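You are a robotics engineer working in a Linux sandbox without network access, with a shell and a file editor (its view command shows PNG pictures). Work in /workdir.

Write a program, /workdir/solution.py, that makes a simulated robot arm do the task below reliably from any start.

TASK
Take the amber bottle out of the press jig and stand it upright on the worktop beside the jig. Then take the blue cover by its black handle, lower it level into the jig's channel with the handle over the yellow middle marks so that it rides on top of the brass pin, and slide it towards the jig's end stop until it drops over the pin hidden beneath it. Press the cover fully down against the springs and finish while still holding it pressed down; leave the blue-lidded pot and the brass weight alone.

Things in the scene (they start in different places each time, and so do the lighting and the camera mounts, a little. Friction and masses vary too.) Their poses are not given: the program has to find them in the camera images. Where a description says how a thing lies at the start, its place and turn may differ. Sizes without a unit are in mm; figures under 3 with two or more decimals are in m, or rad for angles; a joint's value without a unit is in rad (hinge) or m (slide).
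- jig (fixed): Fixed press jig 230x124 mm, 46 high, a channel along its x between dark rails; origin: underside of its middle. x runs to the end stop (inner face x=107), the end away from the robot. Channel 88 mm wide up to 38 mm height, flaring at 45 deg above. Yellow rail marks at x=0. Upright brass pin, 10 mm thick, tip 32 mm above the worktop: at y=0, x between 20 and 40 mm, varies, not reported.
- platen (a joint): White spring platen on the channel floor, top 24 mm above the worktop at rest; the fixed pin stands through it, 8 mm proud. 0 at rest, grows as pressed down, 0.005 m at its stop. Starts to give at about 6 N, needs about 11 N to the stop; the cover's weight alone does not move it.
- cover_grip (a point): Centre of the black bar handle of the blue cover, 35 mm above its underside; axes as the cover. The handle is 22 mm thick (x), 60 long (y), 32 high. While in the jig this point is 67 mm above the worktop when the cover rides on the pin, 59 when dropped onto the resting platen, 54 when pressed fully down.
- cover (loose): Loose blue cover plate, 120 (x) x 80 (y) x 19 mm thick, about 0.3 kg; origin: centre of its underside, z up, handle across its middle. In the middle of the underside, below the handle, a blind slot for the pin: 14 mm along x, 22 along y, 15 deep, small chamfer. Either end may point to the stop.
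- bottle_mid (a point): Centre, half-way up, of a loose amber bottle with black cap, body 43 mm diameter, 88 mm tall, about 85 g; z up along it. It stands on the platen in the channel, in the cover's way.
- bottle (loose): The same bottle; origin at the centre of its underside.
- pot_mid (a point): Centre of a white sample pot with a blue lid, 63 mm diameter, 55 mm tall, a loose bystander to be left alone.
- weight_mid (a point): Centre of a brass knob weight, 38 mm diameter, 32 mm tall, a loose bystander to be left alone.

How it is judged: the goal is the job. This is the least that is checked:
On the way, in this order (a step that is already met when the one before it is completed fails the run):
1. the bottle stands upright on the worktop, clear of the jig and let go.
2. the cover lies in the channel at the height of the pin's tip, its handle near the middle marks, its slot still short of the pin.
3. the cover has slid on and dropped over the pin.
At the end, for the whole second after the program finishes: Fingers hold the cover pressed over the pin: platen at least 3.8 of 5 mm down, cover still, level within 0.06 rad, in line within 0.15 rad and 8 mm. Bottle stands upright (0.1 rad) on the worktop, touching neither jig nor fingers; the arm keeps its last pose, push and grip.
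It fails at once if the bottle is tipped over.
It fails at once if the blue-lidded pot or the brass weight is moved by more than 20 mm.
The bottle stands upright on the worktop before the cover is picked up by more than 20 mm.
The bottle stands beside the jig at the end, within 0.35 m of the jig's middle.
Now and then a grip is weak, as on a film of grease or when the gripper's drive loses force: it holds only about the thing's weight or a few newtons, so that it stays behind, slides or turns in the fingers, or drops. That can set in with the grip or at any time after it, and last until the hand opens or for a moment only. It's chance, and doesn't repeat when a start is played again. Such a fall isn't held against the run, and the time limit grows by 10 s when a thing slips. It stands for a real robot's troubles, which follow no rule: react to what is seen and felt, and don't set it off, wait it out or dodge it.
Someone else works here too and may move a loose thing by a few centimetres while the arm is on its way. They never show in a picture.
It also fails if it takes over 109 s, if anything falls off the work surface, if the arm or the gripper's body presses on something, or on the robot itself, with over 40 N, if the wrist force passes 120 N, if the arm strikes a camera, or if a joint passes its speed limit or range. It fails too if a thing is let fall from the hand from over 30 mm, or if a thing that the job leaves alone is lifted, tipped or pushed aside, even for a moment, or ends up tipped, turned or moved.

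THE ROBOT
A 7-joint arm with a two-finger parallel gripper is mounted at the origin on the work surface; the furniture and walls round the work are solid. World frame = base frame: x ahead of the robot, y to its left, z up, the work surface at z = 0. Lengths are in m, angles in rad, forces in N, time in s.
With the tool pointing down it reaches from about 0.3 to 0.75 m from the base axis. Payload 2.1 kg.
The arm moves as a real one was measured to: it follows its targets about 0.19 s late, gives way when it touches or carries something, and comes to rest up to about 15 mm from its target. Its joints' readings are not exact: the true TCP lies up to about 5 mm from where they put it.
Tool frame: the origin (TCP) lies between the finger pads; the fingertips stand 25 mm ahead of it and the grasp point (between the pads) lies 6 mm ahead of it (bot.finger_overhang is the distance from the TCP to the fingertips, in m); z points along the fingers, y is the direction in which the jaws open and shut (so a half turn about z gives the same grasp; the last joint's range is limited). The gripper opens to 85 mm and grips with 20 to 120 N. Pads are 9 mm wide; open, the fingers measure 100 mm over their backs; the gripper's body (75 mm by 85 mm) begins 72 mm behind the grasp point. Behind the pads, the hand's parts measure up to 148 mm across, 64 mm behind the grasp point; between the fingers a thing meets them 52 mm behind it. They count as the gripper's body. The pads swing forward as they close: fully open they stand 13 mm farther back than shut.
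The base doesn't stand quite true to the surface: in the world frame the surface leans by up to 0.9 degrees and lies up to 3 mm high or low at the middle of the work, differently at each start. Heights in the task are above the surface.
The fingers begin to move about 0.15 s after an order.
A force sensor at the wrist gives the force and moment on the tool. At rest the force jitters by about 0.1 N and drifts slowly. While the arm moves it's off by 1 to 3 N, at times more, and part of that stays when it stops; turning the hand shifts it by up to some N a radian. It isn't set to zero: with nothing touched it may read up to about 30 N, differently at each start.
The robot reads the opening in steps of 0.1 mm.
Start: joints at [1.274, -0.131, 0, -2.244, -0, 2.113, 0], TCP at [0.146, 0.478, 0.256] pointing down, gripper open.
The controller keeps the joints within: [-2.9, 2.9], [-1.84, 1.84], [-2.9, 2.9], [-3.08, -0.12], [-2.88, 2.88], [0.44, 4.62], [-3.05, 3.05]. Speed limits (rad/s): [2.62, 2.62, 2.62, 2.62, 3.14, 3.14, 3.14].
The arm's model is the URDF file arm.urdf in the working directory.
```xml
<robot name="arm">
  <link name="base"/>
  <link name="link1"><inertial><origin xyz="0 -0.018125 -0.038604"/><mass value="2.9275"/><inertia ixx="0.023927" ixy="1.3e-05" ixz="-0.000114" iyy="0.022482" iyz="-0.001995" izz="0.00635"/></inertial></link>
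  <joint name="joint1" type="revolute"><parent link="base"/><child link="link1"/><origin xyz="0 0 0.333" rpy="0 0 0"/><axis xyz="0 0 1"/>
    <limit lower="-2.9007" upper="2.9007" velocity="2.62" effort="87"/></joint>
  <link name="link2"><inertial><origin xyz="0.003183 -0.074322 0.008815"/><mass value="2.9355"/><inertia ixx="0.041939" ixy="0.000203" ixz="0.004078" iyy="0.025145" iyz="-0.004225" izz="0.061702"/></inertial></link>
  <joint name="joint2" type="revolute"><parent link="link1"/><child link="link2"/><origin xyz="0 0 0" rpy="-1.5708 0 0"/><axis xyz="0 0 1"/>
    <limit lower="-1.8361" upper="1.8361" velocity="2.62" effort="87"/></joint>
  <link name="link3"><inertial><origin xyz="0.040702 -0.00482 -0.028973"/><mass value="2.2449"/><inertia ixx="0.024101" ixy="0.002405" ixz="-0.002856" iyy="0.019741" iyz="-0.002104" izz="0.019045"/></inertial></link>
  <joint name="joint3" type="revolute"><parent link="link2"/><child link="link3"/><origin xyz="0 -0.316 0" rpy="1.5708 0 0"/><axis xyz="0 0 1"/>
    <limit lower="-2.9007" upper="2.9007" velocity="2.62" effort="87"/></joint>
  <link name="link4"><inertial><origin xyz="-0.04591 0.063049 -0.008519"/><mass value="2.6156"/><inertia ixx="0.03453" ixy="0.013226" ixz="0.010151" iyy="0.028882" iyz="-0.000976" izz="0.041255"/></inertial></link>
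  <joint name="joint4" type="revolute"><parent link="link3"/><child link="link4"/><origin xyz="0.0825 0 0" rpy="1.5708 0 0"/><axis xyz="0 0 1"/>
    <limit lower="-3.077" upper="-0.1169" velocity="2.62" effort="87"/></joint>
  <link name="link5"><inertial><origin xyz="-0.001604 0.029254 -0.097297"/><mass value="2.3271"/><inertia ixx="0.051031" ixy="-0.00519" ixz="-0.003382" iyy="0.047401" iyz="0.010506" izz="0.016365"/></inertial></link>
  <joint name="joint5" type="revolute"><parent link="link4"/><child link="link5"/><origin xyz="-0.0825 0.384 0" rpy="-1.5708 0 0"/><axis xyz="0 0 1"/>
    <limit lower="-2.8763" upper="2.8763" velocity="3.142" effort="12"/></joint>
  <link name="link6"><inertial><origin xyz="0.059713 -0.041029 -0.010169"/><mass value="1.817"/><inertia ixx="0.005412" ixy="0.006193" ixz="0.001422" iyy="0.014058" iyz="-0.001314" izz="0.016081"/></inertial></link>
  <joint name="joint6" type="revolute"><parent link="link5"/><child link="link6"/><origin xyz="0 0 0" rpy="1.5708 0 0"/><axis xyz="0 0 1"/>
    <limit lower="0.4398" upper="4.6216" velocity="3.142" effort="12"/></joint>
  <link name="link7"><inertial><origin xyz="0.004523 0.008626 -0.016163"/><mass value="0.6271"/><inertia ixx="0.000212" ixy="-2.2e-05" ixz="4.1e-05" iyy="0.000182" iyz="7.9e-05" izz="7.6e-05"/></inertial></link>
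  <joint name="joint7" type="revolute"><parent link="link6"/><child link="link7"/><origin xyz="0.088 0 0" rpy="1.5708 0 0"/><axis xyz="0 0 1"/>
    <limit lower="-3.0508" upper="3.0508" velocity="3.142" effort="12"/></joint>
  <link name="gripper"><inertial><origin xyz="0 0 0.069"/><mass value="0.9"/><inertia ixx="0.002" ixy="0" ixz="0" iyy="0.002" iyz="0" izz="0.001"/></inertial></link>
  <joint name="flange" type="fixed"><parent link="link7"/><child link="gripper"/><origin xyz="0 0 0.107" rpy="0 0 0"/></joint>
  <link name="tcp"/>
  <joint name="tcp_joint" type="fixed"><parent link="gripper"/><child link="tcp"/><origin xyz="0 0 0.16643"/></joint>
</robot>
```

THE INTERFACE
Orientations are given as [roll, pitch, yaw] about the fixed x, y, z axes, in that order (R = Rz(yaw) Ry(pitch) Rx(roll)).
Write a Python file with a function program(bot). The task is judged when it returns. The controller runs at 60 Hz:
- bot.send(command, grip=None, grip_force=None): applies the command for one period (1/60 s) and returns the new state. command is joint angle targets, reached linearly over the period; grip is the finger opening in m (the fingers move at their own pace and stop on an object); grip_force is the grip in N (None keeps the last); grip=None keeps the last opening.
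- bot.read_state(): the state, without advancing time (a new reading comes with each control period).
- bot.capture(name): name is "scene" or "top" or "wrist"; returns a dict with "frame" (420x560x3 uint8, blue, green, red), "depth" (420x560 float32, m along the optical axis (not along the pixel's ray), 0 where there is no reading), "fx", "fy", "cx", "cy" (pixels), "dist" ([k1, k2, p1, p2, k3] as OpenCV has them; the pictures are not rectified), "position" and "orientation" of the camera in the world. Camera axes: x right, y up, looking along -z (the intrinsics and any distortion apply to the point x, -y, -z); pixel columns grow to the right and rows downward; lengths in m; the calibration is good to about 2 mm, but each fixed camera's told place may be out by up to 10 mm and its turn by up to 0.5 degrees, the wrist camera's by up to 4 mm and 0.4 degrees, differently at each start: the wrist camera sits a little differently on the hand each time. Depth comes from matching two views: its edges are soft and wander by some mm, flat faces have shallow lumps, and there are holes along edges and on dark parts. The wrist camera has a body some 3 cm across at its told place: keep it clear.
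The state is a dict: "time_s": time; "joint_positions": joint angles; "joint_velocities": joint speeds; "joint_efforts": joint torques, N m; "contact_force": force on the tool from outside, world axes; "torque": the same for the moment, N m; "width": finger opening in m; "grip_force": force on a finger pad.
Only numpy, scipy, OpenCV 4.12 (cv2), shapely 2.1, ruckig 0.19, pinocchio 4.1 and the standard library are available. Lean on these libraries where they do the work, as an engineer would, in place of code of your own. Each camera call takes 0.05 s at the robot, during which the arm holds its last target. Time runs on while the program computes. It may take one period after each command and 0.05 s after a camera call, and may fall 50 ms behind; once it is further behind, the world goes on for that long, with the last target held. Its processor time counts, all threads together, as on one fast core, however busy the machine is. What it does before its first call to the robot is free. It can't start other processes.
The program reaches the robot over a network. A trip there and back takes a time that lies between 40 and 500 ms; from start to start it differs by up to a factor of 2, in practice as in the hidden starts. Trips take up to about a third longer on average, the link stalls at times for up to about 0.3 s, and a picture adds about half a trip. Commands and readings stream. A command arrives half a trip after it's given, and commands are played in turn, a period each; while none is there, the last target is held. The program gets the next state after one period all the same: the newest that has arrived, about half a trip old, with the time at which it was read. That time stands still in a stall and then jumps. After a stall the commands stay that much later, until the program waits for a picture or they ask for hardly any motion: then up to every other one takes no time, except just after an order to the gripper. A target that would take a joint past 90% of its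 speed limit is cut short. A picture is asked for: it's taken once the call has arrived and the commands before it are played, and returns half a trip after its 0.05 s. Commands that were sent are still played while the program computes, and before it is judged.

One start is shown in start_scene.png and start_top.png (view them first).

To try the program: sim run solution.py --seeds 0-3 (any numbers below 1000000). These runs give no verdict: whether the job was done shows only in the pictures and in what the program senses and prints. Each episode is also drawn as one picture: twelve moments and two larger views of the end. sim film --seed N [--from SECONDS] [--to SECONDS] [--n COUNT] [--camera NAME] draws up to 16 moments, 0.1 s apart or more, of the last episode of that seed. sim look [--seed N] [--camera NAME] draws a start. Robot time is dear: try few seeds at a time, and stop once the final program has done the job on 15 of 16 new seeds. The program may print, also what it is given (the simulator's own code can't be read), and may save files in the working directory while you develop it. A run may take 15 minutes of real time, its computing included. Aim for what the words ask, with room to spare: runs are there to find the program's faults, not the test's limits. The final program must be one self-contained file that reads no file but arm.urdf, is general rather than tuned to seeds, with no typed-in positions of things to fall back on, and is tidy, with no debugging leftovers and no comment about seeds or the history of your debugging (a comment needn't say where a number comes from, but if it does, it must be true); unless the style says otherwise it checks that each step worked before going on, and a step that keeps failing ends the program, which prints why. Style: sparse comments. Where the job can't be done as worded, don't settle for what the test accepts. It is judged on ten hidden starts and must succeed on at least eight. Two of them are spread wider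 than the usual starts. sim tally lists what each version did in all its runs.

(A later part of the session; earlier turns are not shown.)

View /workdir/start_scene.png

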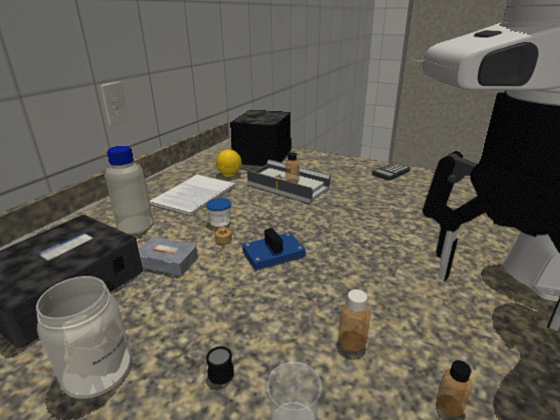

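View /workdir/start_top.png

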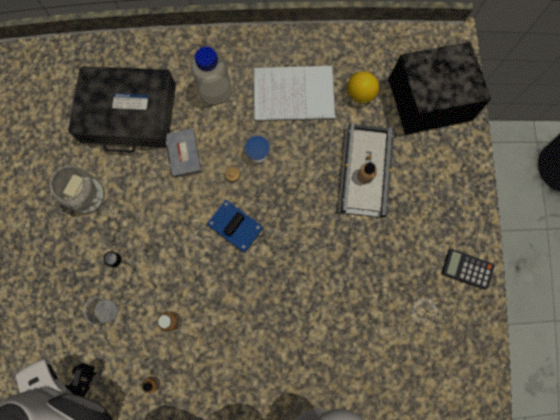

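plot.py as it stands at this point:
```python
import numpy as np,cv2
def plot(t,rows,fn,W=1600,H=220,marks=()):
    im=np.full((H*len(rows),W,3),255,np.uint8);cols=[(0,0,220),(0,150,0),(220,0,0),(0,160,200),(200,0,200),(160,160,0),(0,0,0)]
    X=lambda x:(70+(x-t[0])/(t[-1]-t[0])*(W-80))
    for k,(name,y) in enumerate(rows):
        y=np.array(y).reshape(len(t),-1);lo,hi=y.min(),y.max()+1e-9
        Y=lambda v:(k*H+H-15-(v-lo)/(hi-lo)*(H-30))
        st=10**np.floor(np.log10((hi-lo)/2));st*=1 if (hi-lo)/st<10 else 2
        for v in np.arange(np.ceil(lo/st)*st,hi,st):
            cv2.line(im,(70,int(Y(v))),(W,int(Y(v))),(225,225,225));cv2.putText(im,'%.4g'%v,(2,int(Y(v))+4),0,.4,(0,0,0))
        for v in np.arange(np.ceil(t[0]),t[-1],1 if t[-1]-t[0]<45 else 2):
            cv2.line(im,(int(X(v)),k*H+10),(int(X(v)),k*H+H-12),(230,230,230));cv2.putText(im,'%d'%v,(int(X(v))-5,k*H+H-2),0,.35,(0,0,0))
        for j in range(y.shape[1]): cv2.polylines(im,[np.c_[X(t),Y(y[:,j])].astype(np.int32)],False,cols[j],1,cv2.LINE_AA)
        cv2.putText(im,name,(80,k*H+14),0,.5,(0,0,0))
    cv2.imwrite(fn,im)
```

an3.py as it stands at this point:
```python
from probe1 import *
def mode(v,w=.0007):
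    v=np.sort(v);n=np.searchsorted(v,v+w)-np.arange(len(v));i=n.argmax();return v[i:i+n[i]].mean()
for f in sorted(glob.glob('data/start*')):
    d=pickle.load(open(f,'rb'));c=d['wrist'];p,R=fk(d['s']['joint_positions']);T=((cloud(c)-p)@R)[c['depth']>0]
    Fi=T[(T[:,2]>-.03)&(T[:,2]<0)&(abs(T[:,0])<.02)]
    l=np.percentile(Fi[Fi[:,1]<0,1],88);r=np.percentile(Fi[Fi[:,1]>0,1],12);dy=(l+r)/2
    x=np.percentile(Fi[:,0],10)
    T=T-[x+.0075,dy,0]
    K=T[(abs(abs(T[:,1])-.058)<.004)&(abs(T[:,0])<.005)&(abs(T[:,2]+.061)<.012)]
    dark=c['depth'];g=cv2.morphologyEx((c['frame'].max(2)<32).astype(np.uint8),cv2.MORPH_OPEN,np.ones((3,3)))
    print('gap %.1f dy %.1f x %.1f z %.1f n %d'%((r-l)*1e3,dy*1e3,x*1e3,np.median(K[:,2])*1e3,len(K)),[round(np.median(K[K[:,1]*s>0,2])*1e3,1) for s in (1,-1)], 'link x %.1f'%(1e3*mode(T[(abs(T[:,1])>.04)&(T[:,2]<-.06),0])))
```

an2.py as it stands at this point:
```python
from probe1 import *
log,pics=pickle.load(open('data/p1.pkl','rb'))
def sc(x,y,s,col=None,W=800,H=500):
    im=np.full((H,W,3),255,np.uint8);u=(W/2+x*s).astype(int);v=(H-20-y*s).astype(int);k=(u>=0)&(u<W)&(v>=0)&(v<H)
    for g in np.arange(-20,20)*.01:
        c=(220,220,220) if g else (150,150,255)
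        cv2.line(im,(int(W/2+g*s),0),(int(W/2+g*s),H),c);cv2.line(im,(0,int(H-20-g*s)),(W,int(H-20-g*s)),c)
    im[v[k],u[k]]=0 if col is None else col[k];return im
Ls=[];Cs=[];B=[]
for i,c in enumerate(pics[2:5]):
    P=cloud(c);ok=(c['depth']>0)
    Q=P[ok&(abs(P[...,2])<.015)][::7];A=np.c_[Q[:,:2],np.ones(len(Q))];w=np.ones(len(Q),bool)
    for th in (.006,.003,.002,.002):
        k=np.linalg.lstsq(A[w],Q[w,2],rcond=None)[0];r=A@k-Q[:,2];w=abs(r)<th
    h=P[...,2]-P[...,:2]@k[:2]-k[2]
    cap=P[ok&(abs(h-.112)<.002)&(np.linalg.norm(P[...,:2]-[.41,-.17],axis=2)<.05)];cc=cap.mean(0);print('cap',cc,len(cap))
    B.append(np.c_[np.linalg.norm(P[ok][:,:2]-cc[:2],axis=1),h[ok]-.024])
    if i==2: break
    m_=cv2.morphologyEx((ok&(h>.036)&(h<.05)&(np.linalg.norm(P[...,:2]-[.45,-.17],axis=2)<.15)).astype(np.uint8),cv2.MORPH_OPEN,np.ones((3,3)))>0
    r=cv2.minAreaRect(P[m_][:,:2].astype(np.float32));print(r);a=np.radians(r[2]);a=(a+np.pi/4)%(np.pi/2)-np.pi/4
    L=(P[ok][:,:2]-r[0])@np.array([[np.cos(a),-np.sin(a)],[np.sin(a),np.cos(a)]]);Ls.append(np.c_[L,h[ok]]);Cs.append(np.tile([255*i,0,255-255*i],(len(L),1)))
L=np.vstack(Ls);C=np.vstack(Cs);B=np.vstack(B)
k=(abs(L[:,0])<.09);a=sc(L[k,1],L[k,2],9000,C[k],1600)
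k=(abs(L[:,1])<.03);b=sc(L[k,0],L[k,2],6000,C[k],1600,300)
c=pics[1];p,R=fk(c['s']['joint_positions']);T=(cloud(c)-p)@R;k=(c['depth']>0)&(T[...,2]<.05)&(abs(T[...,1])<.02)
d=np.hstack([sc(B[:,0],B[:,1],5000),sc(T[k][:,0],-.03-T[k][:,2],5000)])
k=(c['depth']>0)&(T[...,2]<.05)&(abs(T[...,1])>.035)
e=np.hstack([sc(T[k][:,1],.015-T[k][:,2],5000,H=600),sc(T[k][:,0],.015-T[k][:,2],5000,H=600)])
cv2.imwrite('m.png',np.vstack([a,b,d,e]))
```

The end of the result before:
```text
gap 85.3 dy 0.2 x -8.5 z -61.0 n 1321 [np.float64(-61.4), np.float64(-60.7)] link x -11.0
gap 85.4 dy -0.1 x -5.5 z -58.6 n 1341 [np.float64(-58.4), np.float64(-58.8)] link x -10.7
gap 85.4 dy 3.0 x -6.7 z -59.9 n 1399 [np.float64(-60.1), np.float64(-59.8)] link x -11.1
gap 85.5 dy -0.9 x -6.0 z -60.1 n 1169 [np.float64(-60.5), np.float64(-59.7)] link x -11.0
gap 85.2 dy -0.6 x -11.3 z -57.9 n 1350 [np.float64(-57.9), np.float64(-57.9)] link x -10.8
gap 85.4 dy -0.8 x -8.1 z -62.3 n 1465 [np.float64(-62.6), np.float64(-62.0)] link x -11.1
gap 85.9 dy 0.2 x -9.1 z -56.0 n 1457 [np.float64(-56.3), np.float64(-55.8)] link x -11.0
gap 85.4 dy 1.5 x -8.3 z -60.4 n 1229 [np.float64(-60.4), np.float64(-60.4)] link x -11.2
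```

```bash
cd /workdir; cat > solution.py <<'E'
"""Take the bottle out of the press jig, slide the cover over the pin and hold it pressed.

All frames have z up. The "hand" frame is the TCP frame given a half turn about its x.
"""
from collections import deque

import cv2
import numpy as np
import pinocchio as pin
import ruckig
import shapely
from scipy import ndimage
from scipy.optimize import least_squares
from scipy.spatial import cKDTree

DT = 1 / 60
ATTEMPTS = 4

JIG_HALF = np.array([0.115, 0.062])
RAIL_TOP, PIN_TIP, PLATEN_TOP, PLATEN_STOP = 0.046, 0.032, 0.024, 0.019
PIN_X_MIN, PIN_X_MAX = 0.020, 0.040
COVER_SIZE, COVER_THICKNESS = np.array([0.120, 0.080]), 0.019
BOTTLE_RADIUS, BOTTLE_HEIGHT = 0.0215, 0.088
BOTTLE_PROFILE = np.array([[0.0205, 0], [0.0205, 0.055], [0.0185, 0.062],
                           [0.0123, 0.066], [0.0123, 0.088], [0, 0.088]])

OPEN, HANDLE_OPENING = 0.085, 0.060
BOTTLE_GRASP_Z, COVER_GRASP_Z = 0.050, 0.047
BOTTLE_GRIP, COVER_GRIP = 45, 90
LOOK_Z = 0.17
TOUCH_FORCE, RIDE_FORCE, PRESS_FORCE, BUMP_FORCE = 2.5, 5.0, 22.0, 8.0
FAST, CARRY, APPROACH, CREEP = 0.35, 0.22, 0.07, 0.010


class StepFailed(Exception):
    """A step did not work; it may be tried again."""


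class GiveUp(Exception):
    """The job cannot be finished."""


# ---------------------------------------------------------------- geometry

def frame(x=0.0, y=0.0, z=0.0, tilt_x=0.0, tilt_y=0.0, yaw=0.0):
    rotation = pin.exp3(np.array([tilt_x, tilt_y, 0.0])) @ pin.rpy.rpyToMatrix(0.0, 0.0, yaw)
    return pin.SE3(rotation, np.array([x, y, z], float))


def tilt_towards(up):
    axis = np.array([-up[1], up[0]])
    size = np.linalg.norm(axis)
    return axis * np.arctan2(size, up[2]) / max(size, 1e-12)


def coords(pose, near_yaw=0.0):
    """Inverse of frame(), with the yaw within half a turn of near_yaw."""
    tilt = tilt_towards(pose.rotation[:, 2])
    flat = pin.exp3(np.r_[tilt, 0.0]).T @ pose.rotation
    turn = np.arctan2(flat[1, 0], flat[0, 0]) - near_yaw
    return np.r_[pose.translation, tilt, near_yaw + (turn + np.pi) % (2 * np.pi) - np.pi]


def lean(pose):
    return np.arccos(np.clip(pose.rotation[2, 2], -1, 1))


def azimuth(pose):
    return np.arctan2(pose.translation[1], pose.translation[0])


def raised(pose, height):
    return frame(z=height) * pose


def at_height(pose, z):
    return raised(pose, z - pose.translation[2])


def local(pose, points):
    return (points - pose.translation) @ pose.rotation


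def thin(points, count):
    return points[::max(1, len(points) // count)]


def fit_plane(points, tolerances):
    """A frame on the plane that most of the points lie in."""
    points = thin(points, 4000)
    basis = np.c_[points[:, :2], np.ones(len(points))]
    keep = np.ones(len(points), bool)
    for tolerance in tolerances:
        slope = np.linalg.lstsq(basis[keep], points[keep, 2], rcond=None)[0]
        error = np.abs(basis @ slope - points[:, 2])
        keep = error <= max(tolerance, np.median(error))
    return frame(*points[keep].mean(0), *tilt_towards([-slope[0], -slope[1], 1.0]))


HALF_TURN = frame(yaw=np.pi)
QUARTER_TURN = frame(yaw=np.pi / 2)
TCP_TO_HAND = frame(tilt_x=np.pi)


# ---------------------------------------------------------------- arm

class Arm:
    """Cartesian control of the hand, with integral trim against friction and sag."""

    FREE = np.ones(6)
    RIDING = np.array([1, 1, 0, 1, 1, 1.0])
    SUPPORTED = np.zeros(6)
    TRIM_GAIN = 2.0
    TRIM_LIMIT = np.array([0.018, 0.018, 0.018, 0.05, 0.05, 0.05])
    WRIST_RANGE = 2.6

    def __init__(self, bot):
        self.model = pin.buildModelFromUrdf("arm.urdf")
        self.data = self.model.createData()
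        self.tcp = self.model.getFrameId("tcp")
        self.bot = bot
        self.state = bot.read_state()
        self.q = np.array(self.state["joint_positions"])
        self.target = coords(self.hand, azimuth(self.hand))
        self.recent_targets = deque([self.target.copy()], maxlen=30)
        self.recent_forces = deque([self.state["contact_force"]], maxlen=12)
        self.force_zero = np.array(self.state["contact_force"])
        self.trim = np.zeros(6)
        self.held_width = None

    @property
    def hand(self):
        return self._forward(np.asarray(self.state["joint_positions"])) * TCP_TO_HAND

    @property
    def force(self):
        return np.mean(list(self.recent_forces)[-4:], axis=0) - self.force_zero

    def _forward(self, q):
        pin.framesForwardKinematics(self.model, self.data, q)
        return self.data.oMf[self.tcp].copy()

    def _solve(self, goal):
        q = self.q.copy()
        for _ in range(2):
            now = self._forward(q)
            error = np.r_[goal.translation - now.translation, pin.log3(goal.rotation @ now.rotation.T)]
            jac = pin.computeFrameJacobian(self.model, self.data, q, self.tcp, pin.LOCAL_WORLD_ALIGNED)
            jac[:, 2] = 0  # joint 3 stays put, which keeps the elbow up
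            q += jac.T @ np.linalg.solve(jac @ jac.T + 1e-4 * np.eye(6), error)
        stride = 0.8 * self.model.velocityLimit * DT
        q = np.clip(q, self.q - stride, self.q + stride)
        return np.clip(q, self.model.lowerPositionLimit + 0.04, self.model.upperPositionLimit - 0.04)

    def step(self, trimmed=FREE, **grip):
        # The arm runs late, so only an error outside the span of the recent targets counts.
        self.recent_targets.append(self.target.copy())
        recent = np.array(self.recent_targets)
        now = coords(self.hand, self.target[5])
        error = np.clip(now, recent.min(0), recent.max(0)) - now
        error = np.clip(error, -self.TRIM_LIMIT / 2, self.TRIM_LIMIT / 2)
        self.trim = np.clip(self.trim + self.TRIM_GAIN * DT * trimmed * error,
                            -self.TRIM_LIMIT, self.TRIM_LIMIT)
        self.q = self._solve(frame(*(self.target + self.trim)) * TCP_TO_HAND)
        self.state = self.bot.send(self.q, **grip)
        self.recent_forces.append(self.state["contact_force"])

    def wait(self, seconds, trimmed=FREE, until=lambda: False):
        for _ in range(round(seconds / DT)):
            self.step(trimmed)
            if until():
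                return True
        return False

    def move(self, pose, speed, until=lambda: False):
        """Straight move; returns True if until() cut it short."""
        goal = coords(pose, azimuth(pose))
        request = ruckig.InputParameter(6)
        request.current_position, request.target_position = self.target.tolist(), goal.tolist()
        request.max_velocity = [speed] * 3 + [0.6, 0.6, 1.3]
        request.max_acceleration = [0.8] * 3 + [3.0] * 3
        request.max_jerk = [6.0] * 3 + [20.0] * 3
        request.synchronization = ruckig.Synchronization.Phase
        path = ruckig.Trajectory(6)
        ruckig.Ruckig(6).calculate(request, path)
        for t in np.arange(DT, path.duration + DT, DT):
            point = np.array(path.at_time(min(t, path.duration))[0])
            travel = np.abs(point - self.target)
            across = np.hypot(*travel[:2])
            # Trim learnt at one place does not hold at the next.
            self.trim *= np.exp(-np.array([across, across, travel[2], across, across, 0.1 * travel[5]]) / 0.03)
            self.target = point
            self.step()
            if until():
                return True
        return False

    def settle(self, tolerance=0.0012, timeout=2.0, until=lambda: False):
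        """Wait for the hand to reach its target; returns True if until() cut it short."""
        def arrived():
            error = coords(self.hand, self.target[5]) - self.target
            still = np.abs(self.state["joint_velocities"]).max() < 0.03
            return still and np.abs(error * [1, 1, 1, 0.1, 0.1, 0.1]).max() < tolerance
        self.wait(timeout, until=lambda: arrived() or until())
        return until()

    def go(self, pose, speed, tolerance=0.0012, until=lambda: False):
        return self.move(pose, speed, until) or self.settle(tolerance, until=until)

    def rise_to(self, z):
        if self.target[2] < z - 0.005:
            self.move(at_height(frame(*self.target), z), CARRY)

    def turn_needed(self, pose):
        yaw = coords(pose, azimuth(pose))[5]
        return abs(yaw - self.target[5]) if abs(yaw - azimuth(pose)) < self.WRIST_RANGE else np.inf

    def either_way(self, pose):
        return min(pose, pose * HALF_TURN, key=self.turn_needed)

    def tare(self):
        self.wait(0.2)
        self.force_zero = np.mean(self.recent_forces, axis=0)

    def bumped(self):
        return np.linalg.norm(self.force) > BUMP_FORCE

    def touching(self):
        return self.force[2] > TOUCH_FORCE

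    def touch_down(self, pose, overtravel=0.02):
        """Lower to pose, the last part slowly, until support is felt."""
        self.tare()
        if self.target[2] > pose.translation[2] + 0.008:
            self.move(raised(pose, 0.008), 0.04, lambda: self.force[2] > 2 * TOUCH_FORCE)
        while self.move(raised(pose, -overtravel), CREEP, self.touching):
            self.wait(0.25, self.SUPPORTED)
            if self.touching():
                return True
        return False

    def yield_to(self, force, gains, speed_limit):
        """Shift the target by one period's worth towards feeling the given force."""
        self.target[:3] += DT * np.clip(np.multiply(gains, self.force - force), -speed_limit, speed_limit)

    def _work_fingers(self, **grip):
        self.step(self.SUPPORTED, **grip)
        ordered = self.state["time_s"]
        widths = deque(maxlen=8)

        def stopped():
            if not widths or widths[-1][0] != self.state["time_s"]:
                widths.append((self.state["time_s"], self.state["width"]))
            return widths[0][0] > ordered + 0.65 and np.ptp(np.array(widths)[:, 1]) < 0.0003
        self.wait(2.5, self.SUPPORTED, stopped)

    def grip(self, force, width):
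        self._work_fingers(grip=0.0, grip_force=force)
        if abs(self.state["width"] - width) > 0.006:
            raise StepFailed(f"the fingers closed to {self.state['width'] * 1e3:.0f} mm")
        self.held_width = self.state["width"]

    def release(self, opening):
        self.held_width = None
        if abs(self.state["width"] - opening) > 0.002:
            self._work_fingers(grip=opening)

    def grip_changed(self):
        return abs(self.state["width"] - self.held_width) > 0.004

    def holding(self):
        return self.held_width is not None and self.state["width"] > 0.012


# ---------------------------------------------------------------- vision

class View:
    """One picture as world points, with their heights above the worktop."""

    def __init__(self, shot, rays, camera, hand=None):
        self.hsv = cv2.cvtColor(shot["frame"], cv2.COLOR_BGR2HSV)
        self.eye, self.hand = camera.translation.copy(), hand
        self.rays = rays @ camera.rotation.T
        self.points = self.eye + self.rays * shot["depth"][..., None]
        self.valid = shot["depth"] > 0
        low = self.points[self.valid & (np.abs(self.points[..., 2]) < (0.04 if hand is None else 0.018))]
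        if len(low) < 2000:
            raise StepFailed("the worktop is not in view")
        self.table = fit_plane(low, (0.012, 0.006, 0.004, 0.002, 0.002))
        self.height = (self.points - self.table.translation) @ self.table.rotation[:, 2]

    def on_table(self, x, y, yaw=0.0):
        up, origin = self.table.rotation[:, 2], self.table.translation
        z = origin[2] - (np.array([x, y]) - origin[:2]) @ up[:2] / up[2]
        return frame(x, y, z, *tilt_towards(up), yaw)

    def height_of(self, pose):
        return local(self.table, pose.translation)[2]

    def cast(self, mask, plane):
        """Where the masked pixels' rays meet a plane."""
        up, rays = plane.rotation[:, 2], self.rays[mask]
        return self.eye + rays * ((plane.translation - self.eye) @ up / (rays @ up))[:, None]

    def near(self, pose, radius):
        offset = self.points[..., :2] - pose.translation[:2]
        return self.valid & (np.hypot(offset[..., 0], offset[..., 1]) < radius)


class Cameras:
    FINGER_SIDE_X, KNUCKLE_Y, KNUCKLE_Z = -0.0077, 0.058, 0.060  # faces of the open hand

    def __init__(self, arm):
        """Calibrates the wrist camera on the fingers; the arm must be at rest and the hand open."""
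        self.bot, self.rays = arm.bot, {}
        shot, rays, camera = self._capture("wrist")
        self.told_mount = arm.hand.actInv(camera)
        seen = (rays * shot["depth"][..., None])[shot["depth"] > 0]
        x, y, z = local(self.told_mount.inverse(), seen).T
        fingers = (z > 0) & (z < 0.03) & (np.abs(x) < 0.02)
        dx = np.percentile(x[fingers], 10) - self.FINGER_SIDE_X
        dy = (np.percentile(y[fingers & (y < 0)], 88) + np.percentile(y[fingers & (y > 0)], 12)) / 2
        knuckles = ((np.abs(np.abs(y - dy) - self.KNUCKLE_Y) < 0.004) & (np.abs(x - dx) < 0.005)
                    & (np.abs(z - self.KNUCKLE_Z) < 0.012))
        dz = np.median(z[knuckles]) - self.KNUCKLE_Z
        self.mount = frame(*np.clip([-dx, -dy, -dz], -0.006, 0.006)) * self.told_mount

    def _capture(self, name):
        shot = self.bot.capture(name)
        if name not in self.rays:
            rows, cols = np.indices(shot["depth"].shape, dtype=float)
            matrix = np.array([[shot["fx"], 0, shot["cx"]], [0, shot["fy"], shot["cy"]], [0, 0, 1]])
            flat = cv2.undistortPoints(np.dstack([cols, rows]).reshape(-1, 1, 2), matrix, np.array(shot["dist"]))
            self.rays[name] = np.dstack([flat.reshape(*rows.shape, 2), np.ones_like(rows)]) * [1, -1, -1]
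        camera = pin.SE3(pin.rpy.rpyToMatrix(*shot["orientation"]), np.array(shot["position"]))
        return shot, self.rays[name], camera

    def top(self):
        return View(*self._capture("top"))

    def wrist(self):
        shot, rays, camera = self._capture("wrist")
        hand = camera * self.told_mount.inverse()
        return View(shot, rays, hand * self.mount, hand)


def jig_height(x, y):
    y = np.abs(y)
    return np.select(
        [(np.abs(x) > JIG_HALF[0]) | (y > JIG_HALF[1]), y > 0.059, y > 0.044, x > 0.107,
         np.abs(x) > 0.103, (np.abs(x - 0.0305) < 0.0185) & (y < 0.007)],
        [0.0, 0.012, np.minimum(y - 0.006, RAIL_TOP), 0.034, 0.012, 0.012], PLATEN_TOP)


def search_jig(view):
    """Match the jig's shape against the height map of everything within reach."""
    cell, corner, shape, half = 0.004, np.array([0.05, -0.75]), (225, 375), 38
    index = np.round((view.points[view.valid][:, :2] - corner) / cell).astype(int)
    inside = ((index >= 0) & (index < shape)).all(1)
    heights = np.zeros(shape, np.float32)
    heights[tuple(index[inside].T)] = np.clip(view.height[view.valid][inside], 0, 0.06)
    u, v = np.mgrid[-half:half + 1, -half:half + 1] * cell
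    matches = []
    for yaw in np.radians(np.arange(-90, 90, 5)):
        x, y = u * np.cos(yaw) + v * np.sin(yaw), v * np.cos(yaw) - u * np.sin(yaw)
        mask = ((np.abs(x) < JIG_HALF[0] + 0.012) & (np.abs(y) < JIG_HALF[1] + 0.012)).astype(np.uint8)
        cost = cv2.matchTemplate(heights, jig_height(x, y).astype(np.float32), cv2.TM_SQDIFF, mask=mask)
        matches.append((cost.min() / mask.sum(), yaw, np.unravel_index(cost.argmin(), cost.shape)))
    cost, yaw, place = min(matches)
    if cost > 0.015 ** 2:
        raise StepFailed("the jig is not in view")
    jig = view.on_table(*(corner + (np.array(place) + half) * cell), yaw)
    return jig if jig.rotation[:, 0] @ jig.translation > 0 else jig * HALF_TURN


def fit_jig(view, guess):
    cell, half = 0.0005, 340
    model = jig_height(*(np.mgrid[-half:half, -half:half] + 0.5) * cell).astype(np.float32)
    place = coords(guess)[[0, 1, 5]]
    points = view.points[view.near(guess, 0.2) & (view.height < RAIL_TOP + 0.005)]
    for blur, margin, count in ((0.008, 0.04, 3000), (0.0015, 0.01, 10000)):
        smooth = cv2.GaussianBlur(model, (0, 0), blur / cell)
        close = (np.abs(local(view.on_table(*place), points)[:, :2]) < JIG_HALF + margin).all(1)
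        used = thin(points[close], count)

        def misfit(place):
            p = local(view.on_table(*place), used)
            return p[:, 2] - ndimage.map_coordinates(smooth, p[:, :2].T / cell + half - 0.5, order=1)
        fit = least_squares(misfit, place, loss="soft_l1", f_scale=2 * blur, x_scale=[1, 1, 10], max_nfev=25)
        place = fit.x
    if len(used) < 2000 or np.percentile(np.abs(fit.fun), 75) > 0.004:
        raise StepFailed("the close view does not match the jig")
    return view.on_table(*place)


def fit_bottle(view, guess):
    """The bottle's pose close to guess, or None if it is not there."""
    points = view.points[view.near(guess, 0.08)]
    p = local(guess, points)
    off_hand = np.abs(local(view.hand, points)[:, 1] - local(view.hand, guess.translation)[1]) < 0.019
    points = thin(points[off_hand & (np.hypot(p[:, 0], p[:, 1]) < 0.035)
                         & (p[:, 2] > 0.026) & (p[:, 2] < BOTTLE_HEIGHT + 0.006)], 1200)
    if len(points) < 150:
        return None
    starts, spans = BOTTLE_PROFILE[:-1], np.diff(BOTTLE_PROFILE, axis=0)

    def pose(shift):
        return guess * frame(z=0.07) * frame(*shift) * frame(z=-0.07)

    def misfit(shift):
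        p = local(pose(shift), points)
        offset = np.c_[np.hypot(p[:, 0], p[:, 1]), p[:, 2]][:, None] - starts
        offset -= np.clip((offset * spans).sum(2) / (spans ** 2).sum(1), 0, 1)[..., None] * spans
        distance = np.linalg.norm(offset, axis=2)
        side = np.sign(offset[..., 0] * spans[:, 1] - offset[..., 1] * spans[:, 0])
        return (side * distance)[np.arange(len(p)), distance.argmin(1)]
    shift = np.zeros(5)
    for scale in (0.004, 0.0008):
        shift = least_squares(misfit, shift, loss="cauchy", f_scale=scale,
                              x_scale=[0.01, 0.01, 0.01, 0.3, 0.3], max_nfev=12).x
    return pose(shift) if np.median(np.abs(misfit(shift))) < 0.0015 else None


def find_bottle(view, last_seen):
    """The standing bottle nearest to where it was last seen, picked out by its cap."""
    levels = (BOTTLE_HEIGHT, BOTTLE_HEIGHT + PLATEN_TOP)
    tops = view.near(last_seen, 0.15) & (view.height > levels[0] - 0.006) & (view.height < levels[1] + 0.025)
    tops &= local(view.hand, view.points)[..., 2] < -0.018
    labels, count = ndimage.label(ndimage.binary_opening(ndimage.binary_closing(tops, iterations=2), iterations=2))
    guesses = []
    for label in range(1, count + 1):
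        blob = tops & (labels == label)
        if blob.sum() > 60:
            top = np.percentile(view.height[blob], 90)
            centre = view.points[blob & (view.height > top - 0.004)].mean(0)
            guesses.append(frame(*centre, *coords(view.table)[3:5]) * frame(z=-BOTTLE_HEIGHT))
    for guess in sorted(guesses, key=lambda g: np.linalg.norm(g.translation[:2] - last_seen.translation[:2])):
        bottle = fit_bottle(view, guess)
        if bottle is not None:
            return bottle
    raise StepFailed("no standing bottle is in view")


def find_cover(view):
    """The cover's pose from its blue plate; the hand may hide one long edge."""
    blue = cv2.inRange(view.hsv, (98, 105, 14), (122, 255, 255))
    blue = cv2.morphologyEx(blue, cv2.MORPH_OPEN, np.ones((2, 2), np.uint8), anchor=(0, 0)) & blue
    count, labels, stats, _ = cv2.connectedComponentsWithStats(cv2.dilate(blue, np.ones((5, 5), np.uint8)))
    for label in sorted(range(1, count), key=lambda k: -stats[k, cv2.CC_STAT_AREA])[:4]:
        plate = (labels == label) & (blue > 0)
        inner = ndimage.binary_erosion(plate, iterations=2) & view.valid
        if inner.sum() < 120:
            continue
        top = fit_plane(view.points[inner], (0.008, 0.004, 0.002, 0.0015, 0.0015))
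        outline = view.cast(plate, top)
        _, size, angle = cv2.minAreaRect(local(top, outline)[:, :2].astype(np.float32))
        top = top * frame(yaw=np.radians(angle if size[0] > size[1] else angle + 90))
        # The outline takes in visible side faces and the depth smears hidden ones: keep the tighter bound.
        bounds = [np.percentile(local(top, points)[:, :2], [0.2, 99.8], axis=0)
                  for points in (outline, view.points[plate & view.valid])]
        low, high = np.max(bounds, axis=0)[0], np.min(bounds, axis=0)[1]
        missing = COVER_SIZE - (high - low)
        if not (-0.012 < missing[0] < 0.03 and -0.012 < missing[1] < 0.045):
            continue
        centre = (low + high) / 2
        if view.hand is not None and missing[1] > 0.003:
            hidden_side = np.sign(top.rotation[:, 1] @ view.hand.rotation[:, 0])
            centre[1] += hidden_side * (missing[1] - np.clip(missing[0], -0.002, 0.002)) / 2
        return top * frame(*centre, -COVER_THICKNESS)
    raise StepFailed("the cover is not in view")


def find_obstacles(view):
    """Rows of x, y, height for whatever is not clear worktop, the ground it hides included."""
    blocked = ndimage.binary_opening(view.valid & (np.abs(view.height) > 0.009))
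    standing = blocked & (view.height > 0)
    hidden = view.cast(blocked, view.table)
    return np.r_[np.c_[view.points[standing][:, :2], view.height[standing]], hidden * [1, 1, 0]][::3]


# ---------------------------------------------------------------- the job

class Job:
    def __init__(self, bot):
        self.arm = Arm(bot)
        self.cameras = Cameras(self.arm)
        self.jig = self.bottle = self.cover = self.obstacles = None

    def run(self):
        self.attempt("survey the worktop", self.survey)
        self.attempt("measure the jig", self.measure_jig)
        self.attempt("stand the bottle beside the jig", self.move_bottle)
        self.attempt("fit and press the cover", self.fit_cover)

    def report(self, text):
        print(f"{self.arm.state['time_s']:5.1f} s  {text}")

    def attempt(self, name, step):
        for _ in range(ATTEMPTS):
            try:
                step()
            except StepFailed as problem:
                reason = problem
                self.report(f"{name}: {reason}")
            else:
                self.report(f"{name}: done")
                return
        raise GiveUp(f"could not {name} in {ATTEMPTS} attempts: {reason}")

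    def survey(self):
        view = self.cameras.top()
        self.jig, self.cover = search_jig(view), find_cover(view)
        obstacles = find_obstacles(view)
        for pose, half in ((self.jig, JIG_HALF), (self.cover, COVER_SIZE / 2)):
            obstacles = obstacles[(np.abs(local(pose, obstacles)[:, :2]) > half + 0.022).any(1)]
        self.obstacles = obstacles

    def look_down_on(self, pose):
        """A wrist view from straight above pose, with the jaws along its x."""
        x, y, _, _, _, yaw = coords(pose)
        hand = self.arm.either_way(frame(x, y, LOOK_Z, yaw=yaw) * QUARTER_TURN)
        self.arm.rise_to(LOOK_Z)
        self.arm.go(hand * frame(*-self.cameras.mount.translation[:2]), FAST, tolerance=0.01)
        return self.cameras.wrist()

    def measure_jig(self):
        view = self.look_down_on(self.jig)
        jig = fit_jig(view, self.jig)
        shift = np.r_[(jig.translation - self.jig.translation)[:2], 0.0]  # the top camera's error
        self.obstacles += shift
        self.jig, self.cover = jig, frame(*shift) * self.cover
        self.bottle = find_bottle(view, jig)

    def reach_for(self, grasp, grasp_in, hover):
        """Bring the open fingers round a thing, following it if it is moved meanwhile."""
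        arm = self.arm
        for _ in range(ATTEMPTS):
            arm.go(grasp * frame(z=hover), CARRY, tolerance=0.003)
            aimed, grasp = grasp, grasp_in(self.cameras.wrist())
            if np.linalg.norm(grasp.translation - aimed.translation) > 0.006:
                continue
            arm.tare()
            if not arm.go(grasp, APPROACH, until=arm.bumped):
                return
            self.report("the fingers met something on the way down")
        raise StepFailed("the fingers could not be brought round it")

    # ---- bottle

    def bottle_grasp(self):
        middle = (self.bottle * frame(z=BOTTLE_GRASP_Z)).translation
        upright = lean(self.jig.actInv(self.bottle)) < 0.1
        tilt = coords(self.jig if upright else self.bottle)[3:5]
        return self.arm.either_way(frame(*middle, *tilt, coords(self.jig)[5]) * QUARTER_TURN)

    def bottle_grasp_in(self, view):
        self.bottle = find_bottle(view, self.bottle)
        return self.bottle_grasp()

    def cover_route(self):
        return shapely.LineString([self.cover.translation[:2], self.jig.translation[:2]])

    def bottle_spot(self):
        """A free place beside the jig, in easy reach and out of the cover's way."""
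        obstacles, route = cKDTree(self.obstacles[:, :2]), self.cover_route()

        def merit(spot):
            place = spot.translation[:2]
            room, reach = obstacles.query(place)[0], np.linalg.norm(place)
            return (10 * min(room, 0.07) + 2 * min(room, 0.11)
                    + 2 * min(route.distance(shapely.Point(place)), 0.12)
                    + 10 * min(np.linalg.norm(place - self.cover.translation[:2]), 0.16)
                    - 10 * max(0.36 - reach, reach - 0.68, 0)
                    - 0.5 * np.linalg.norm(place - self.bottle.translation[:2]))
        spot = max((self.jig * frame(x, side * y) for x in np.arange(-0.14, 0.141, 0.01)
                    for y in (0.115, 0.13, 0.15) for side in (-1, 1)), key=merit)
        if obstacles.query(spot.translation[:2])[0] < 0.05:
            raise GiveUp("there is no free place for the bottle beside the jig")
        return spot

    def bottle_in_hand(self):
        view = self.cameras.wrist()
        for slid in (0.0, 0.02, 0.04):
            bottle = fit_bottle(view, view.hand * frame(z=-BOTTLE_GRASP_Z - slid))
            if bottle is not None:
                self.bottle = bottle
                return frame(*coords(view.hand.actInv(bottle))[:5])
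        return None

    def stand_bottle(self, place):
        """Stand the bottle on place, allowing for how it now sits in the fingers, and let go."""
        arm = self.arm
        held = self.bottle_in_hand() if arm.holding() else None
        if arm.holding():
            if held is None or (lean(held) < 0.04 and not self.bottle_slipped(held)):
                held = frame(z=-BOTTLE_GRASP_Z)
            down = frame(*coords(place)[:5], arm.target[5]) * held.inverse()
            arm.go(at_height(down, max(arm.target[2], down.translation[2])), APPROACH, tolerance=0.003)
            if not arm.touch_down(down, overtravel=0.012):
                self.report("no support was felt under the bottle")
        arm.release(OPEN)
        self.bottle = place

    @staticmethod
    def bottle_slipped(held):
        return held is None or lean(held) > 0.12 or abs(held.translation[2] + BOTTLE_GRASP_Z) > 0.005

    def carry_bottle_out(self):
        arm = self.arm
        self.reach_for(self.bottle_grasp(), self.bottle_grasp_in, hover=0.075)
        start, spot = self.bottle_grasp() * frame(z=-BOTTLE_GRASP_Z), self.bottle_spot()
        arm.grip(BOTTLE_GRIP, 2 * BOTTLE_RADIUS)
        z = self.jig.translation[2] + RAIL_TOP + 0.017 + BOTTLE_GRASP_Z
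        if (arm.go(at_height(frame(*arm.target), z), CARRY, tolerance=0.006, until=arm.grip_changed)
                or self.bottle_slipped(self.bottle_in_hand())):
            self.report("the bottle slipped on lifting")
            self.stand_bottle(start)
            return
        arm.go(at_height(frame(*coords(spot)[:5], arm.target[5]), z), CARRY, tolerance=0.006)
        self.stand_bottle(spot)

    def move_bottle(self):
        try:
            self.carry_bottle_out()
        finally:
            if not self.arm.holding():
                self.arm.release(OPEN)
                self.arm.rise_to(LOOK_Z)
        self.arm.settle(tolerance=0.01)
        view = self.cameras.wrist()
        self.bottle = find_bottle(view, self.bottle)
        placed = self.jig.actInv(self.bottle)
        gap = np.linalg.norm(np.maximum(np.abs(placed.translation[:2]) - JIG_HALF, 0)) - BOTTLE_RADIUS
        if gap < 0.012 or abs(view.height_of(self.bottle)) > 0.005 or lean(placed) > 0.12:
            raise StepFailed("it does not yet stand clear of the jig")

    # ---- cover

    def cover_grasp_in(self, view):
        self.cover = find_cover(view)
        return self.arm.either_way(self.cover * frame(z=COVER_GRASP_Z) * QUARTER_TURN)

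    def see_cover(self):
        """The cover's pose in the hand, and in the jig with its height taken from the worktop in view."""
        view = self.cameras.wrist()
        self.cover = find_cover(view)
        return view.hand.actInv(self.cover), at_height(self.jig.actInv(self.cover), view.height_of(self.cover))

    @staticmethod
    def cover_slipped(held):
        return lean(held) > 0.06 or abs(held.translation[2] + COVER_GRASP_Z) > 0.006

    def carry_height(self):
        """Height of the cover's underside that clears everything on its way to the jig."""
        things = np.r_[self.obstacles, [[*self.bottle.translation[:2], BOTTLE_HEIGHT]]]
        passed = shapely.contains_xy(self.cover_route().buffer(0.105), things[:, 0], things[:, 1])
        return min(things[passed, 2].max(initial=RAIL_TOP), 0.2) + 0.02

    def pick_cover(self):
        arm = self.arm
        grasp = self.cover_grasp_in(self.look_down_on(self.cover))
        arm.step(grip=HANDLE_OPENING)
        self.reach_for(grasp, self.cover_grasp_in, hover=0.05)
        arm.grip(COVER_GRIP, 0.022)
        floor = max(self.jig.translation[2], self.cover.translation[2] - RAIL_TOP)
        lifted = at_height(frame(*arm.target), floor + self.carry_height() + COVER_GRASP_Z)
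        if (arm.go(lifted, CARRY, tolerance=0.006, until=arm.grip_changed)
                or self.cover_slipped(self.see_cover()[0])):
            raise StepFailed("the cover slipped on lifting")

    def hand_for_cover(self, held, height):
        """The hand pose that holds the cover level over the middle marks."""
        place = self.jig * frame(z=height)
        return min(place * held.inverse(), place * HALF_TURN * held.inverse(), key=self.arm.turn_needed)

    def lay_cover_on_pin(self):
        arm = self.arm
        above = self.hand_for_cover(frame(z=-COVER_GRASP_Z) * QUARTER_TURN, RAIL_TOP + 0.014)
        if (arm.move(at_height(above, arm.target[2]), CARRY, arm.grip_changed)
                or arm.go(above, APPROACH, tolerance=0.003, until=arm.grip_changed)):
            self.cover = arm.hand * QUARTER_TURN
            raise StepFailed("the cover slipped on the way")
        held, _ = self.see_cover()
        if lean(held) > 0.3:
            raise StepFailed("the cover turned in the fingers")
        arm.go(self.hand_for_cover(held, RAIL_TOP + 0.004), APPROACH)
        touched = arm.touch_down(self.hand_for_cover(held, PIN_TIP), overtravel=0.012)
        held, placed = self.see_cover()
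        x, _, z = placed.translation
        if self.cover_slipped(held):
            raise StepFailed("the cover slipped in the fingers")
        if not touched or abs(z - PIN_TIP) > 0.0025 or abs(x) > 0.007 or lean(placed) > 0.05:
            raise StepFailed(f"the cover came down {x * 1e3:.0f} mm from the marks, {z * 1e3:.0f} mm high")
        self.report(f"the cover rides on the pin, {x * 1e3:.1f} mm from the marks, {z * 1e3:.1f} mm high")

    def slide_until_caught(self):
        """Slide towards the end stop, bearing down lightly, until the hand sinks or is held back."""
        arm, ahead = self.arm, self.jig.rotation[:, 0]
        ride_z = local(self.jig, arm.hand.translation)[2]
        for _ in range(round(9 / DT)):
            arm.target[:3] += ahead * CREEP * DT
            arm.yield_to([0, 0, RIDE_FORCE], [0, 0, 0.0015], 0.01)
            arm.step(arm.RIDING)
            x, _, z = local(self.jig, arm.hand.translation)
            if z < ride_z - 0.003 or -arm.force @ ahead > 10 or x > PIN_X_MAX + 0.007:
                break
        self.bear_down(RIDE_FORCE, 1.2)

    def bear_down(self, force, seconds):
        for _ in range(round(seconds / DT)):
            self.arm.yield_to([0, 0, force], [0.0008, 0.0008, 0.0018], 0.015)
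            self.arm.step(self.arm.SUPPORTED)

    def slide_cover(self):
        for _ in range(ATTEMPTS):
            self.slide_until_caught()
            _, placed = self.see_cover()
            x, _, z = placed.translation
            if z < PIN_TIP - 0.004 and x > PIN_X_MIN - 0.006 and lean(placed) < 0.06:
                self.report(f"the cover dropped over the pin, {x * 1e3:.1f} mm from the marks, {z * 1e3:.1f} mm high")
                return
            if x > PIN_X_MAX + 0.004 or lean(placed) > 0.06:
                break
        raise StepFailed("the cover did not drop over the pin")

    def press_cover(self):
        arm = self.arm
        for _ in range(ATTEMPTS):
            self.bear_down(PRESS_FORCE, 3.0)
            _, placed = self.see_cover()
            arm.wait(0.2, arm.SUPPORTED)
            _, y, z = placed.translation
            if z < PLATEN_STOP + 0.001 and lean(placed) < 0.04 and arm.force[2] > 0.75 * PRESS_FORCE and arm.holding():
                self.report(f"the cover is pressed with {arm.force[2]:.0f} N, {z * 1e3:.1f} mm high, "
                            f"{y * 1e3:.1f} mm off line, leaning {lean(placed):.3f} rad")
                return
        raise StepFailed(f"the cover stays {z * 1e3:.1f} mm high under {arm.force[2]:.0f} N")

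    def let_go_of_cover(self):
        """Open the hand, after lowering the cover onto whatever is below if it hangs."""
        arm = self.arm
        arm.wait(0.4, arm.SUPPORTED)
        if arm.holding() and not arm.touching():
            try:
                drop = self.see_cover()[1].translation[2]
            except StepFailed:
                drop = arm.hand.translation[2] - COVER_GRASP_Z
            if drop > 0.003:
                arm.touch_down(raised(frame(*arm.target), -drop), overtravel=0.008)
        if arm.force[2] > BUMP_FORCE:
            self.bear_down(TOUCH_FORCE, 1.5)
        arm.release(HANDLE_OPENING)
        arm.move(frame(*arm.target) * frame(z=0.04), CARRY)

    def fit_cover(self):
        try:
            self.pick_cover()
            self.lay_cover_on_pin()
            self.slide_cover()
            self.press_cover()
        except StepFailed:
            self.let_go_of_cover()
            raise


def program(bot):
    try:
        Job(bot).run()
    except GiveUp as reason:
        print(f"Stopped: {reason}")
E
sed -i 's/    blue = cv2.morphologyEx(blue, cv2.MORPH_OPEN, np.ones((2, 2), np.uint8), anchor=(0, 0)) & blue/    blue = cv2.morphologyEx(blue, cv2.MORPH_OPEN, np.ones((3, 3), np.uint8))/' solution.py
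cat > off.py <<'E'
import pickle,glob,time,types
from solution import *
np.set_printoptions(precision=4,suppress=True,linewidth=150)
class B:
    def __init__(s,st):s.st=st
    def read_state(s):return s.st
    def capture(s,n):return s.c
def T(f,*a):
    t=time.process_time();r=f(*a);print('   ',f.__name__,coords(r),'%.2fs'%(time.process_time()-t));return r
if __name__=='__main__':
  for f in sorted(glob.glob('data/start*')):
    d=pickle.load(open(f,'rb'));b=B(d['s']);b.c=d['wrist'];j=Job(b);b.c=d['top'];v=j.cameras.top()
    print(j.cameras.mount.translation-j.cameras.told_mount.translation);T(search_jig,v);T(find_cover,v)
    j.survey();j.bottle=j.jig*frame(-.04);print('    spot',local(j.jig,j.bottle_spot().translation));j.bottle=j.bottle_spot();print('   ',j.carry_height())
  log,pics=pickle.load(open('data/p1.pkl','rb'))
  b=B(pics[1]['s']);b.c=pics[1];j=Job(b);b.c=pics[0];j.survey()
  for c in pics[2:5]:
    b.c=c;v=j.cameras.wrist();g=T(fit_jig,v,j.jig);T(find_bottle,v,g)
  for c in pics[5:8]:
    b.c=c;v=j.cameras.wrist();print(v.height_of(T(find_cover,v)))
  b.c=pics[8];v=j.cameras.wrist();print(v.height_of(v.hand))
E
OMP_NUM_THREADS=1 python3 off.py
```

```text
[ 0.0008  0.0002 -0.001 ]
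    search_jig [ 0.446  -0.174  -0.0009 -0.0019 -0.0125  0.0873] 0.22s
    find_cover [ 0.4129  0.2398 -0.0021  0.0001 -0.0112  3.043 ] 0.01s
    spot [ 0.07  -0.115 -0.   ]
    0.066
[-0.0022 -0.0001  0.0015]
    search_jig [ 0.61   -0.234   0.0034  0.0133 -0.0057 -0.2618] 0.19s
    find_cover [ 0.5112  0.2978  0.0106 -0.0143 -0.007   2.798 ] 0.01s
    spot [-0.01 -0.13 -0.  ]
    0.066
[-0.001   0.003   0.0001]
    search_jig [ 0.494  -0.05   -0.0053  0.0053  0.0148  0.3491] 0.21s
    find_cover [ 0.4134  0.2449 -0.0019  0.0012  0.0378  1.6816] 0.01s
    spot [-0.04  -0.115 -0.   ]
    0.066
[-0.0017 -0.0009 -0.0001]
    search_jig [ 0.638  -0.182   0.0034  0.0086  0.002  -0.3491] 0.19s
    find_cover [0.4485 0.152  0.0083 0.0088 0.0074 1.4413] 0.01s
    spot [-0.04  -0.115  0.   ]
    0.066
[ 0.0036 -0.0006  0.0021]
    search_jig [ 0.478  -0.182  -0.0123  0.0125  0.0012 -0.1745] 0.20s
    find_cover [ 0.4178  0.169  -0.0066  0.0213 -0.0233  2.2116] 0.01s
    spot [ 0.09  -0.115  0.   ]
    0.066
[ 0.0004 -0.0008 -0.0023]
    search_jig [ 0.502  -0.23    0.005  -0.0025  0.0084 -0.0873] 0.19s
    find_cover [ 0.4941  0.1575  0.0047  0.0037 -0.0229  2.6902] 0.01s
    spot [-0.14   0.115 -0.   ]
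    0.066
[0.0014 0.0002 0.0041]
    search_jig [ 0.558  -0.262  -0.0046 -0.0022  0.0127 -0.2618] 0.19s
    find_cover [ 0.5348  0.3167 -0.0042 -0.0132  0.0185  1.0225] 0.01s
    spot [ 0.03  -0.115 -0.   ]
    0.066
[ 0.0006  0.0015 -0.0004]
    search_jig [ 0.626  -0.174  -0.0028  0.013  -0.0146 -0.1745] 0.20s
    find_cover [ 0.4347  0.0803 -0.0018  0.0052 -0.0221  1.0325] 0.01s
    spot [-0.04  -0.115 -0.   ]
    0.066
    fit_jig [ 0.4434 -0.1691 -0.0051 -0.0011 -0.0187  0.07  ] 0.09s
    find_bottle [ 0.4153 -0.1689  0.0182  0.0012 -0.0106  0.    ] 0.08s
    fit_jig [ 0.4414 -0.1726 -0.0051 -0.0034 -0.0096  0.0707] 0.09s
    find_bottle [ 0.4144 -0.1693  0.0185  0.0017 -0.0093  0.    ] 0.07s
    fit_jig [ 0.4431 -0.1703 -0.0053 -0.0058 -0.0151  0.0709] 0.10s
    find_bottle [ 0.4147 -0.1689  0.0182 -0.0087 -0.0127 -0.    ] 0.08s
    find_cover [ 0.4039  0.2676 -0.0037  0.0013 -0.0238  3.0689] 0.01s
0.0003206656428969034
    find_cover [ 0.4032  0.2681 -0.0038  0.0021 -0.0233  3.0689] 0.01s
0.0002907974380576213
    find_cover [ 0.4031  0.2677 -0.0038  0.0036 -0.0235  3.0719] 0.01s
0.0003488482098295217
0.025497038993382393
```

```bash
cd /workdir; cat > tail.py <<'E'

import pickle as _pk, time as _tm
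_program=program
class _Tap:
    def __init__(s,bot): s.bot=bot;s.log=[];s.pics=[]
    def read_state(s): return s.bot.read_state()
    def send(s,q,**k):
        st=s.bot.send(q,**k);a=_arms[0];s.log.append((q.copy(),st,a.target.copy(),a.trim.copy(),a.force_zero.copy()));return st
    def capture(s,n):
        c=s.bot.capture(n);s.pics.append(dict(c,name=n,s=s.bot.read_state()));return c
_arms=[];_init=Arm.__init__
def _i(s,b): _arms.insert(0,s);_init(s,b)
Arm.__init__=_i
np.set_printoptions(precision=1,suppress=True)
_sc=Job.see_cover
def _s(s):
    r=_sc(s);s.report(f'   held {coords(r[0])*1e3} placed {coords(r[1])*1e3} F {s.arm.force}');return r
Job.see_cover=_s
_bh=Job.bottle_in_hand
def _b(s):
    r=_bh(s);s.report(f'   bottle held {None if r is None else coords(r)*1e3}');return r
Job.bottle_in_hand=_b
def program(bot):
    t=_Tap(bot)
    try: _program(t)
    finally:
        fn='data/r%d.pkl'%(_tm.time_ns()//1000%100000000+int(abs(t.pics[0]['s']['contact_force'][0])*1000));print(fn);_pk.dump((t.log,t.pics),open(fn,'wb'))
E
cat > show.py <<'E'
import sys,pickle
from off import *
from plot import plot
log,pics=pickle.load(open(sys.argv[1],'rb'));a,b=(float(x) for x in sys.argv[2:4]) if len(sys.argv)>2 else (0,999)
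log=[l for l in log if a<=l[1]['time_s']<=b];arm=Arm(B(log[0][1]));H=[]
for l in log: arm.state=l[1];H.append(coords(arm.hand,l[2][5]))
H=np.array(H);t=np.array([l[1]['time_s'] for l in log]);tg=np.array([l[2] for l in log]);tr=np.array([l[3] for l in log])
plot(t,[('z',np.c_[H[:,2],tg[:,2]]*1e3),('err',np.clip((H-tg)[:,:3]*1e3,-10,10)),('roterr',np.clip((H-tg)[:,3:]*1e3,-40,40)),('trim',tr[:,:3]*1e3),('f',[l[1]['contact_force']-l[4] for l in log]),('w,gf',[[l[1]['width']*1e3,l[1]['grip_force']] for l in log])],'pl.png')
im=[cv2.putText(c['frame'].copy(),'%.1f'%c['s']['time_s'],(5,20),0,.7,(0,255,255),2) for c in pics if a<=c['s']['time_s']<=b][:20]
im=[cv2.resize(i,(420,315)) for i in im];im+=[im[0]*0]*(-len(im)%4)
cv2.imwrite('m.png',np.vstack([np.hstack(im[i:i+4]) for i in range(0,len(im),4)]))
E
cat solution.py tail.py > dev.py; sim run dev.py --seeds 0-1
```

```text
seed 0: ran (49.83 s, 0.88 s of it while the program computed)
  peaks (forces smoothed over 0.04 s; joint_speed as a share of its limit): {'wrist_N': 17.95, 'joint_speed': 0.58}
  printed:
      0.0 s  survey the worktop: done
      3.9 s  measure the jig: done
     12.4 s     bottle held [  1.5  -0.3 -51.5 -12.1   1.8   0. ]
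     15.0 s     bottle held [  1.5  -0.5 -51.5 -15.    2.5   0. ]
     21.1 s  stand the bottle beside the jig: done
     31.8 s     held [  -6.7   -0.3  -45.    -3.2    8.3 1569.9] placed [-292.2  252.3   63.7  -12.5   10.4 1784. ] F [ 0.2  0.4 -2.6]
     35.4 s     held [  -6.9   -0.1  -45.1   -2.8    7.4 1569.8] placed [    3.1    -5.3    60.8    -1.9    -1.3 -3135.9] F [-4.3  5.1 -3.2]
     39.8 s     held [  -7.    -0.1  -45.1   -3.5    8.6 1569.8] placed [  -0.6    0.5   32.2    0.9   -5.8 3138.7] F [-0.8  0.7  4.2]
     39.8 s  the cover rides on the pin, -0.6 mm from the marks, 32.2 mm high
     44.5 s     held [  -6.6   -0.5  -45.1   -3.4    8.8 1569.8] placed [  34.9    3.    24.4    1.1    1.3 3139.1] F [-0.9  0.5  3.8]
     44.5 s  the cover dropped over the pin, 34.9 mm from the marks, 24.4 mm high
     47.8 s     held [  -7.    -0.3  -45.    -6.9    9.4 1569.4] placed [  34.1    2.6   19.3    0.2    3.4 3138.6] F [-3.6  1.4 19.6]
     48.4 s  the cover is pressed with 21 N, 19.3 mm high, 2.6 mm off line, leaning 0.003 rad
     48.4 s  fit and press the cover: done
    data/r46065589.pkl
seed 1: ran (48.77 s, 0.73 s of it while the program computed)
  peaks (forces smoothed over 0.04 s; joint_speed as a share of its limit): {'wrist_N': 18.47, 'joint_speed': 0.61}
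  printed:
      0.0 s  survey the worktop: done
      3.3 s  measure the jig: done
     11.0 s     bottle held [  3.   -0.3 -49.8  -9.  -12.8   0. ]
     13.0 s     bottle held [  3.    0.  -49.9  -3.1 -11.5   0. ]
     20.5 s  stand the bottle beside the jig: done
     31.2 s     held [  -5.2   -0.3  -45.7   -1.2    2.9 1572.5] placed [  15.1  302.1   63.3   -6.3   -1.1 1397.3] F [-0.2  0.3 -3. ]
     34.5 s     held [  -5.    -0.3  -45.7   -1.6    2.6 1569.9] placed [-1.1  4.8 59.8  6.1 12.6 -5.9] F [-2.2  4.3 -3.5]
     39.7 s     held [  -5.1   -0.3  -45.7   -1.     4.8 1574.8] placed [ 2.4 -1.8 31.9 -0.2 -7.6  8.1] F [-1.   0.3  4.2]
     39.7 s  the cover rides on the pin, 2.4 mm from the marks, 31.9 mm high
     43.3 s     held [  -4.8   -0.2  -45.7   -0.7    0.1 1570.4] placed [22.2  0.6 24.5  2.7  8.  -1.4] F [-1.1  0.2  3.9]
     43.3 s  the cover dropped over the pin, 22.2 mm from the marks, 24.5 mm high
     46.7 s     held [  -4.6   -0.2  -45.7    0.4   -5.9 1571. ] placed [23.6 -0.1 19.2 -2.6  8.5 -2.2] F [-4.5  0.2 21.2]
     47.3 s  the cover is pressed with 22 N, 19.2 mm high, -0.1 mm off line, leaning 0.009 rad
     47.3 s  fit and press the cover: done
    data/r41430660.pkl
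seed 0 drawn, picture: /workdir/pics/film_11_0.png
seed 1 drawn, picture: /workdir/pics/film_11_1.png
2 run
```

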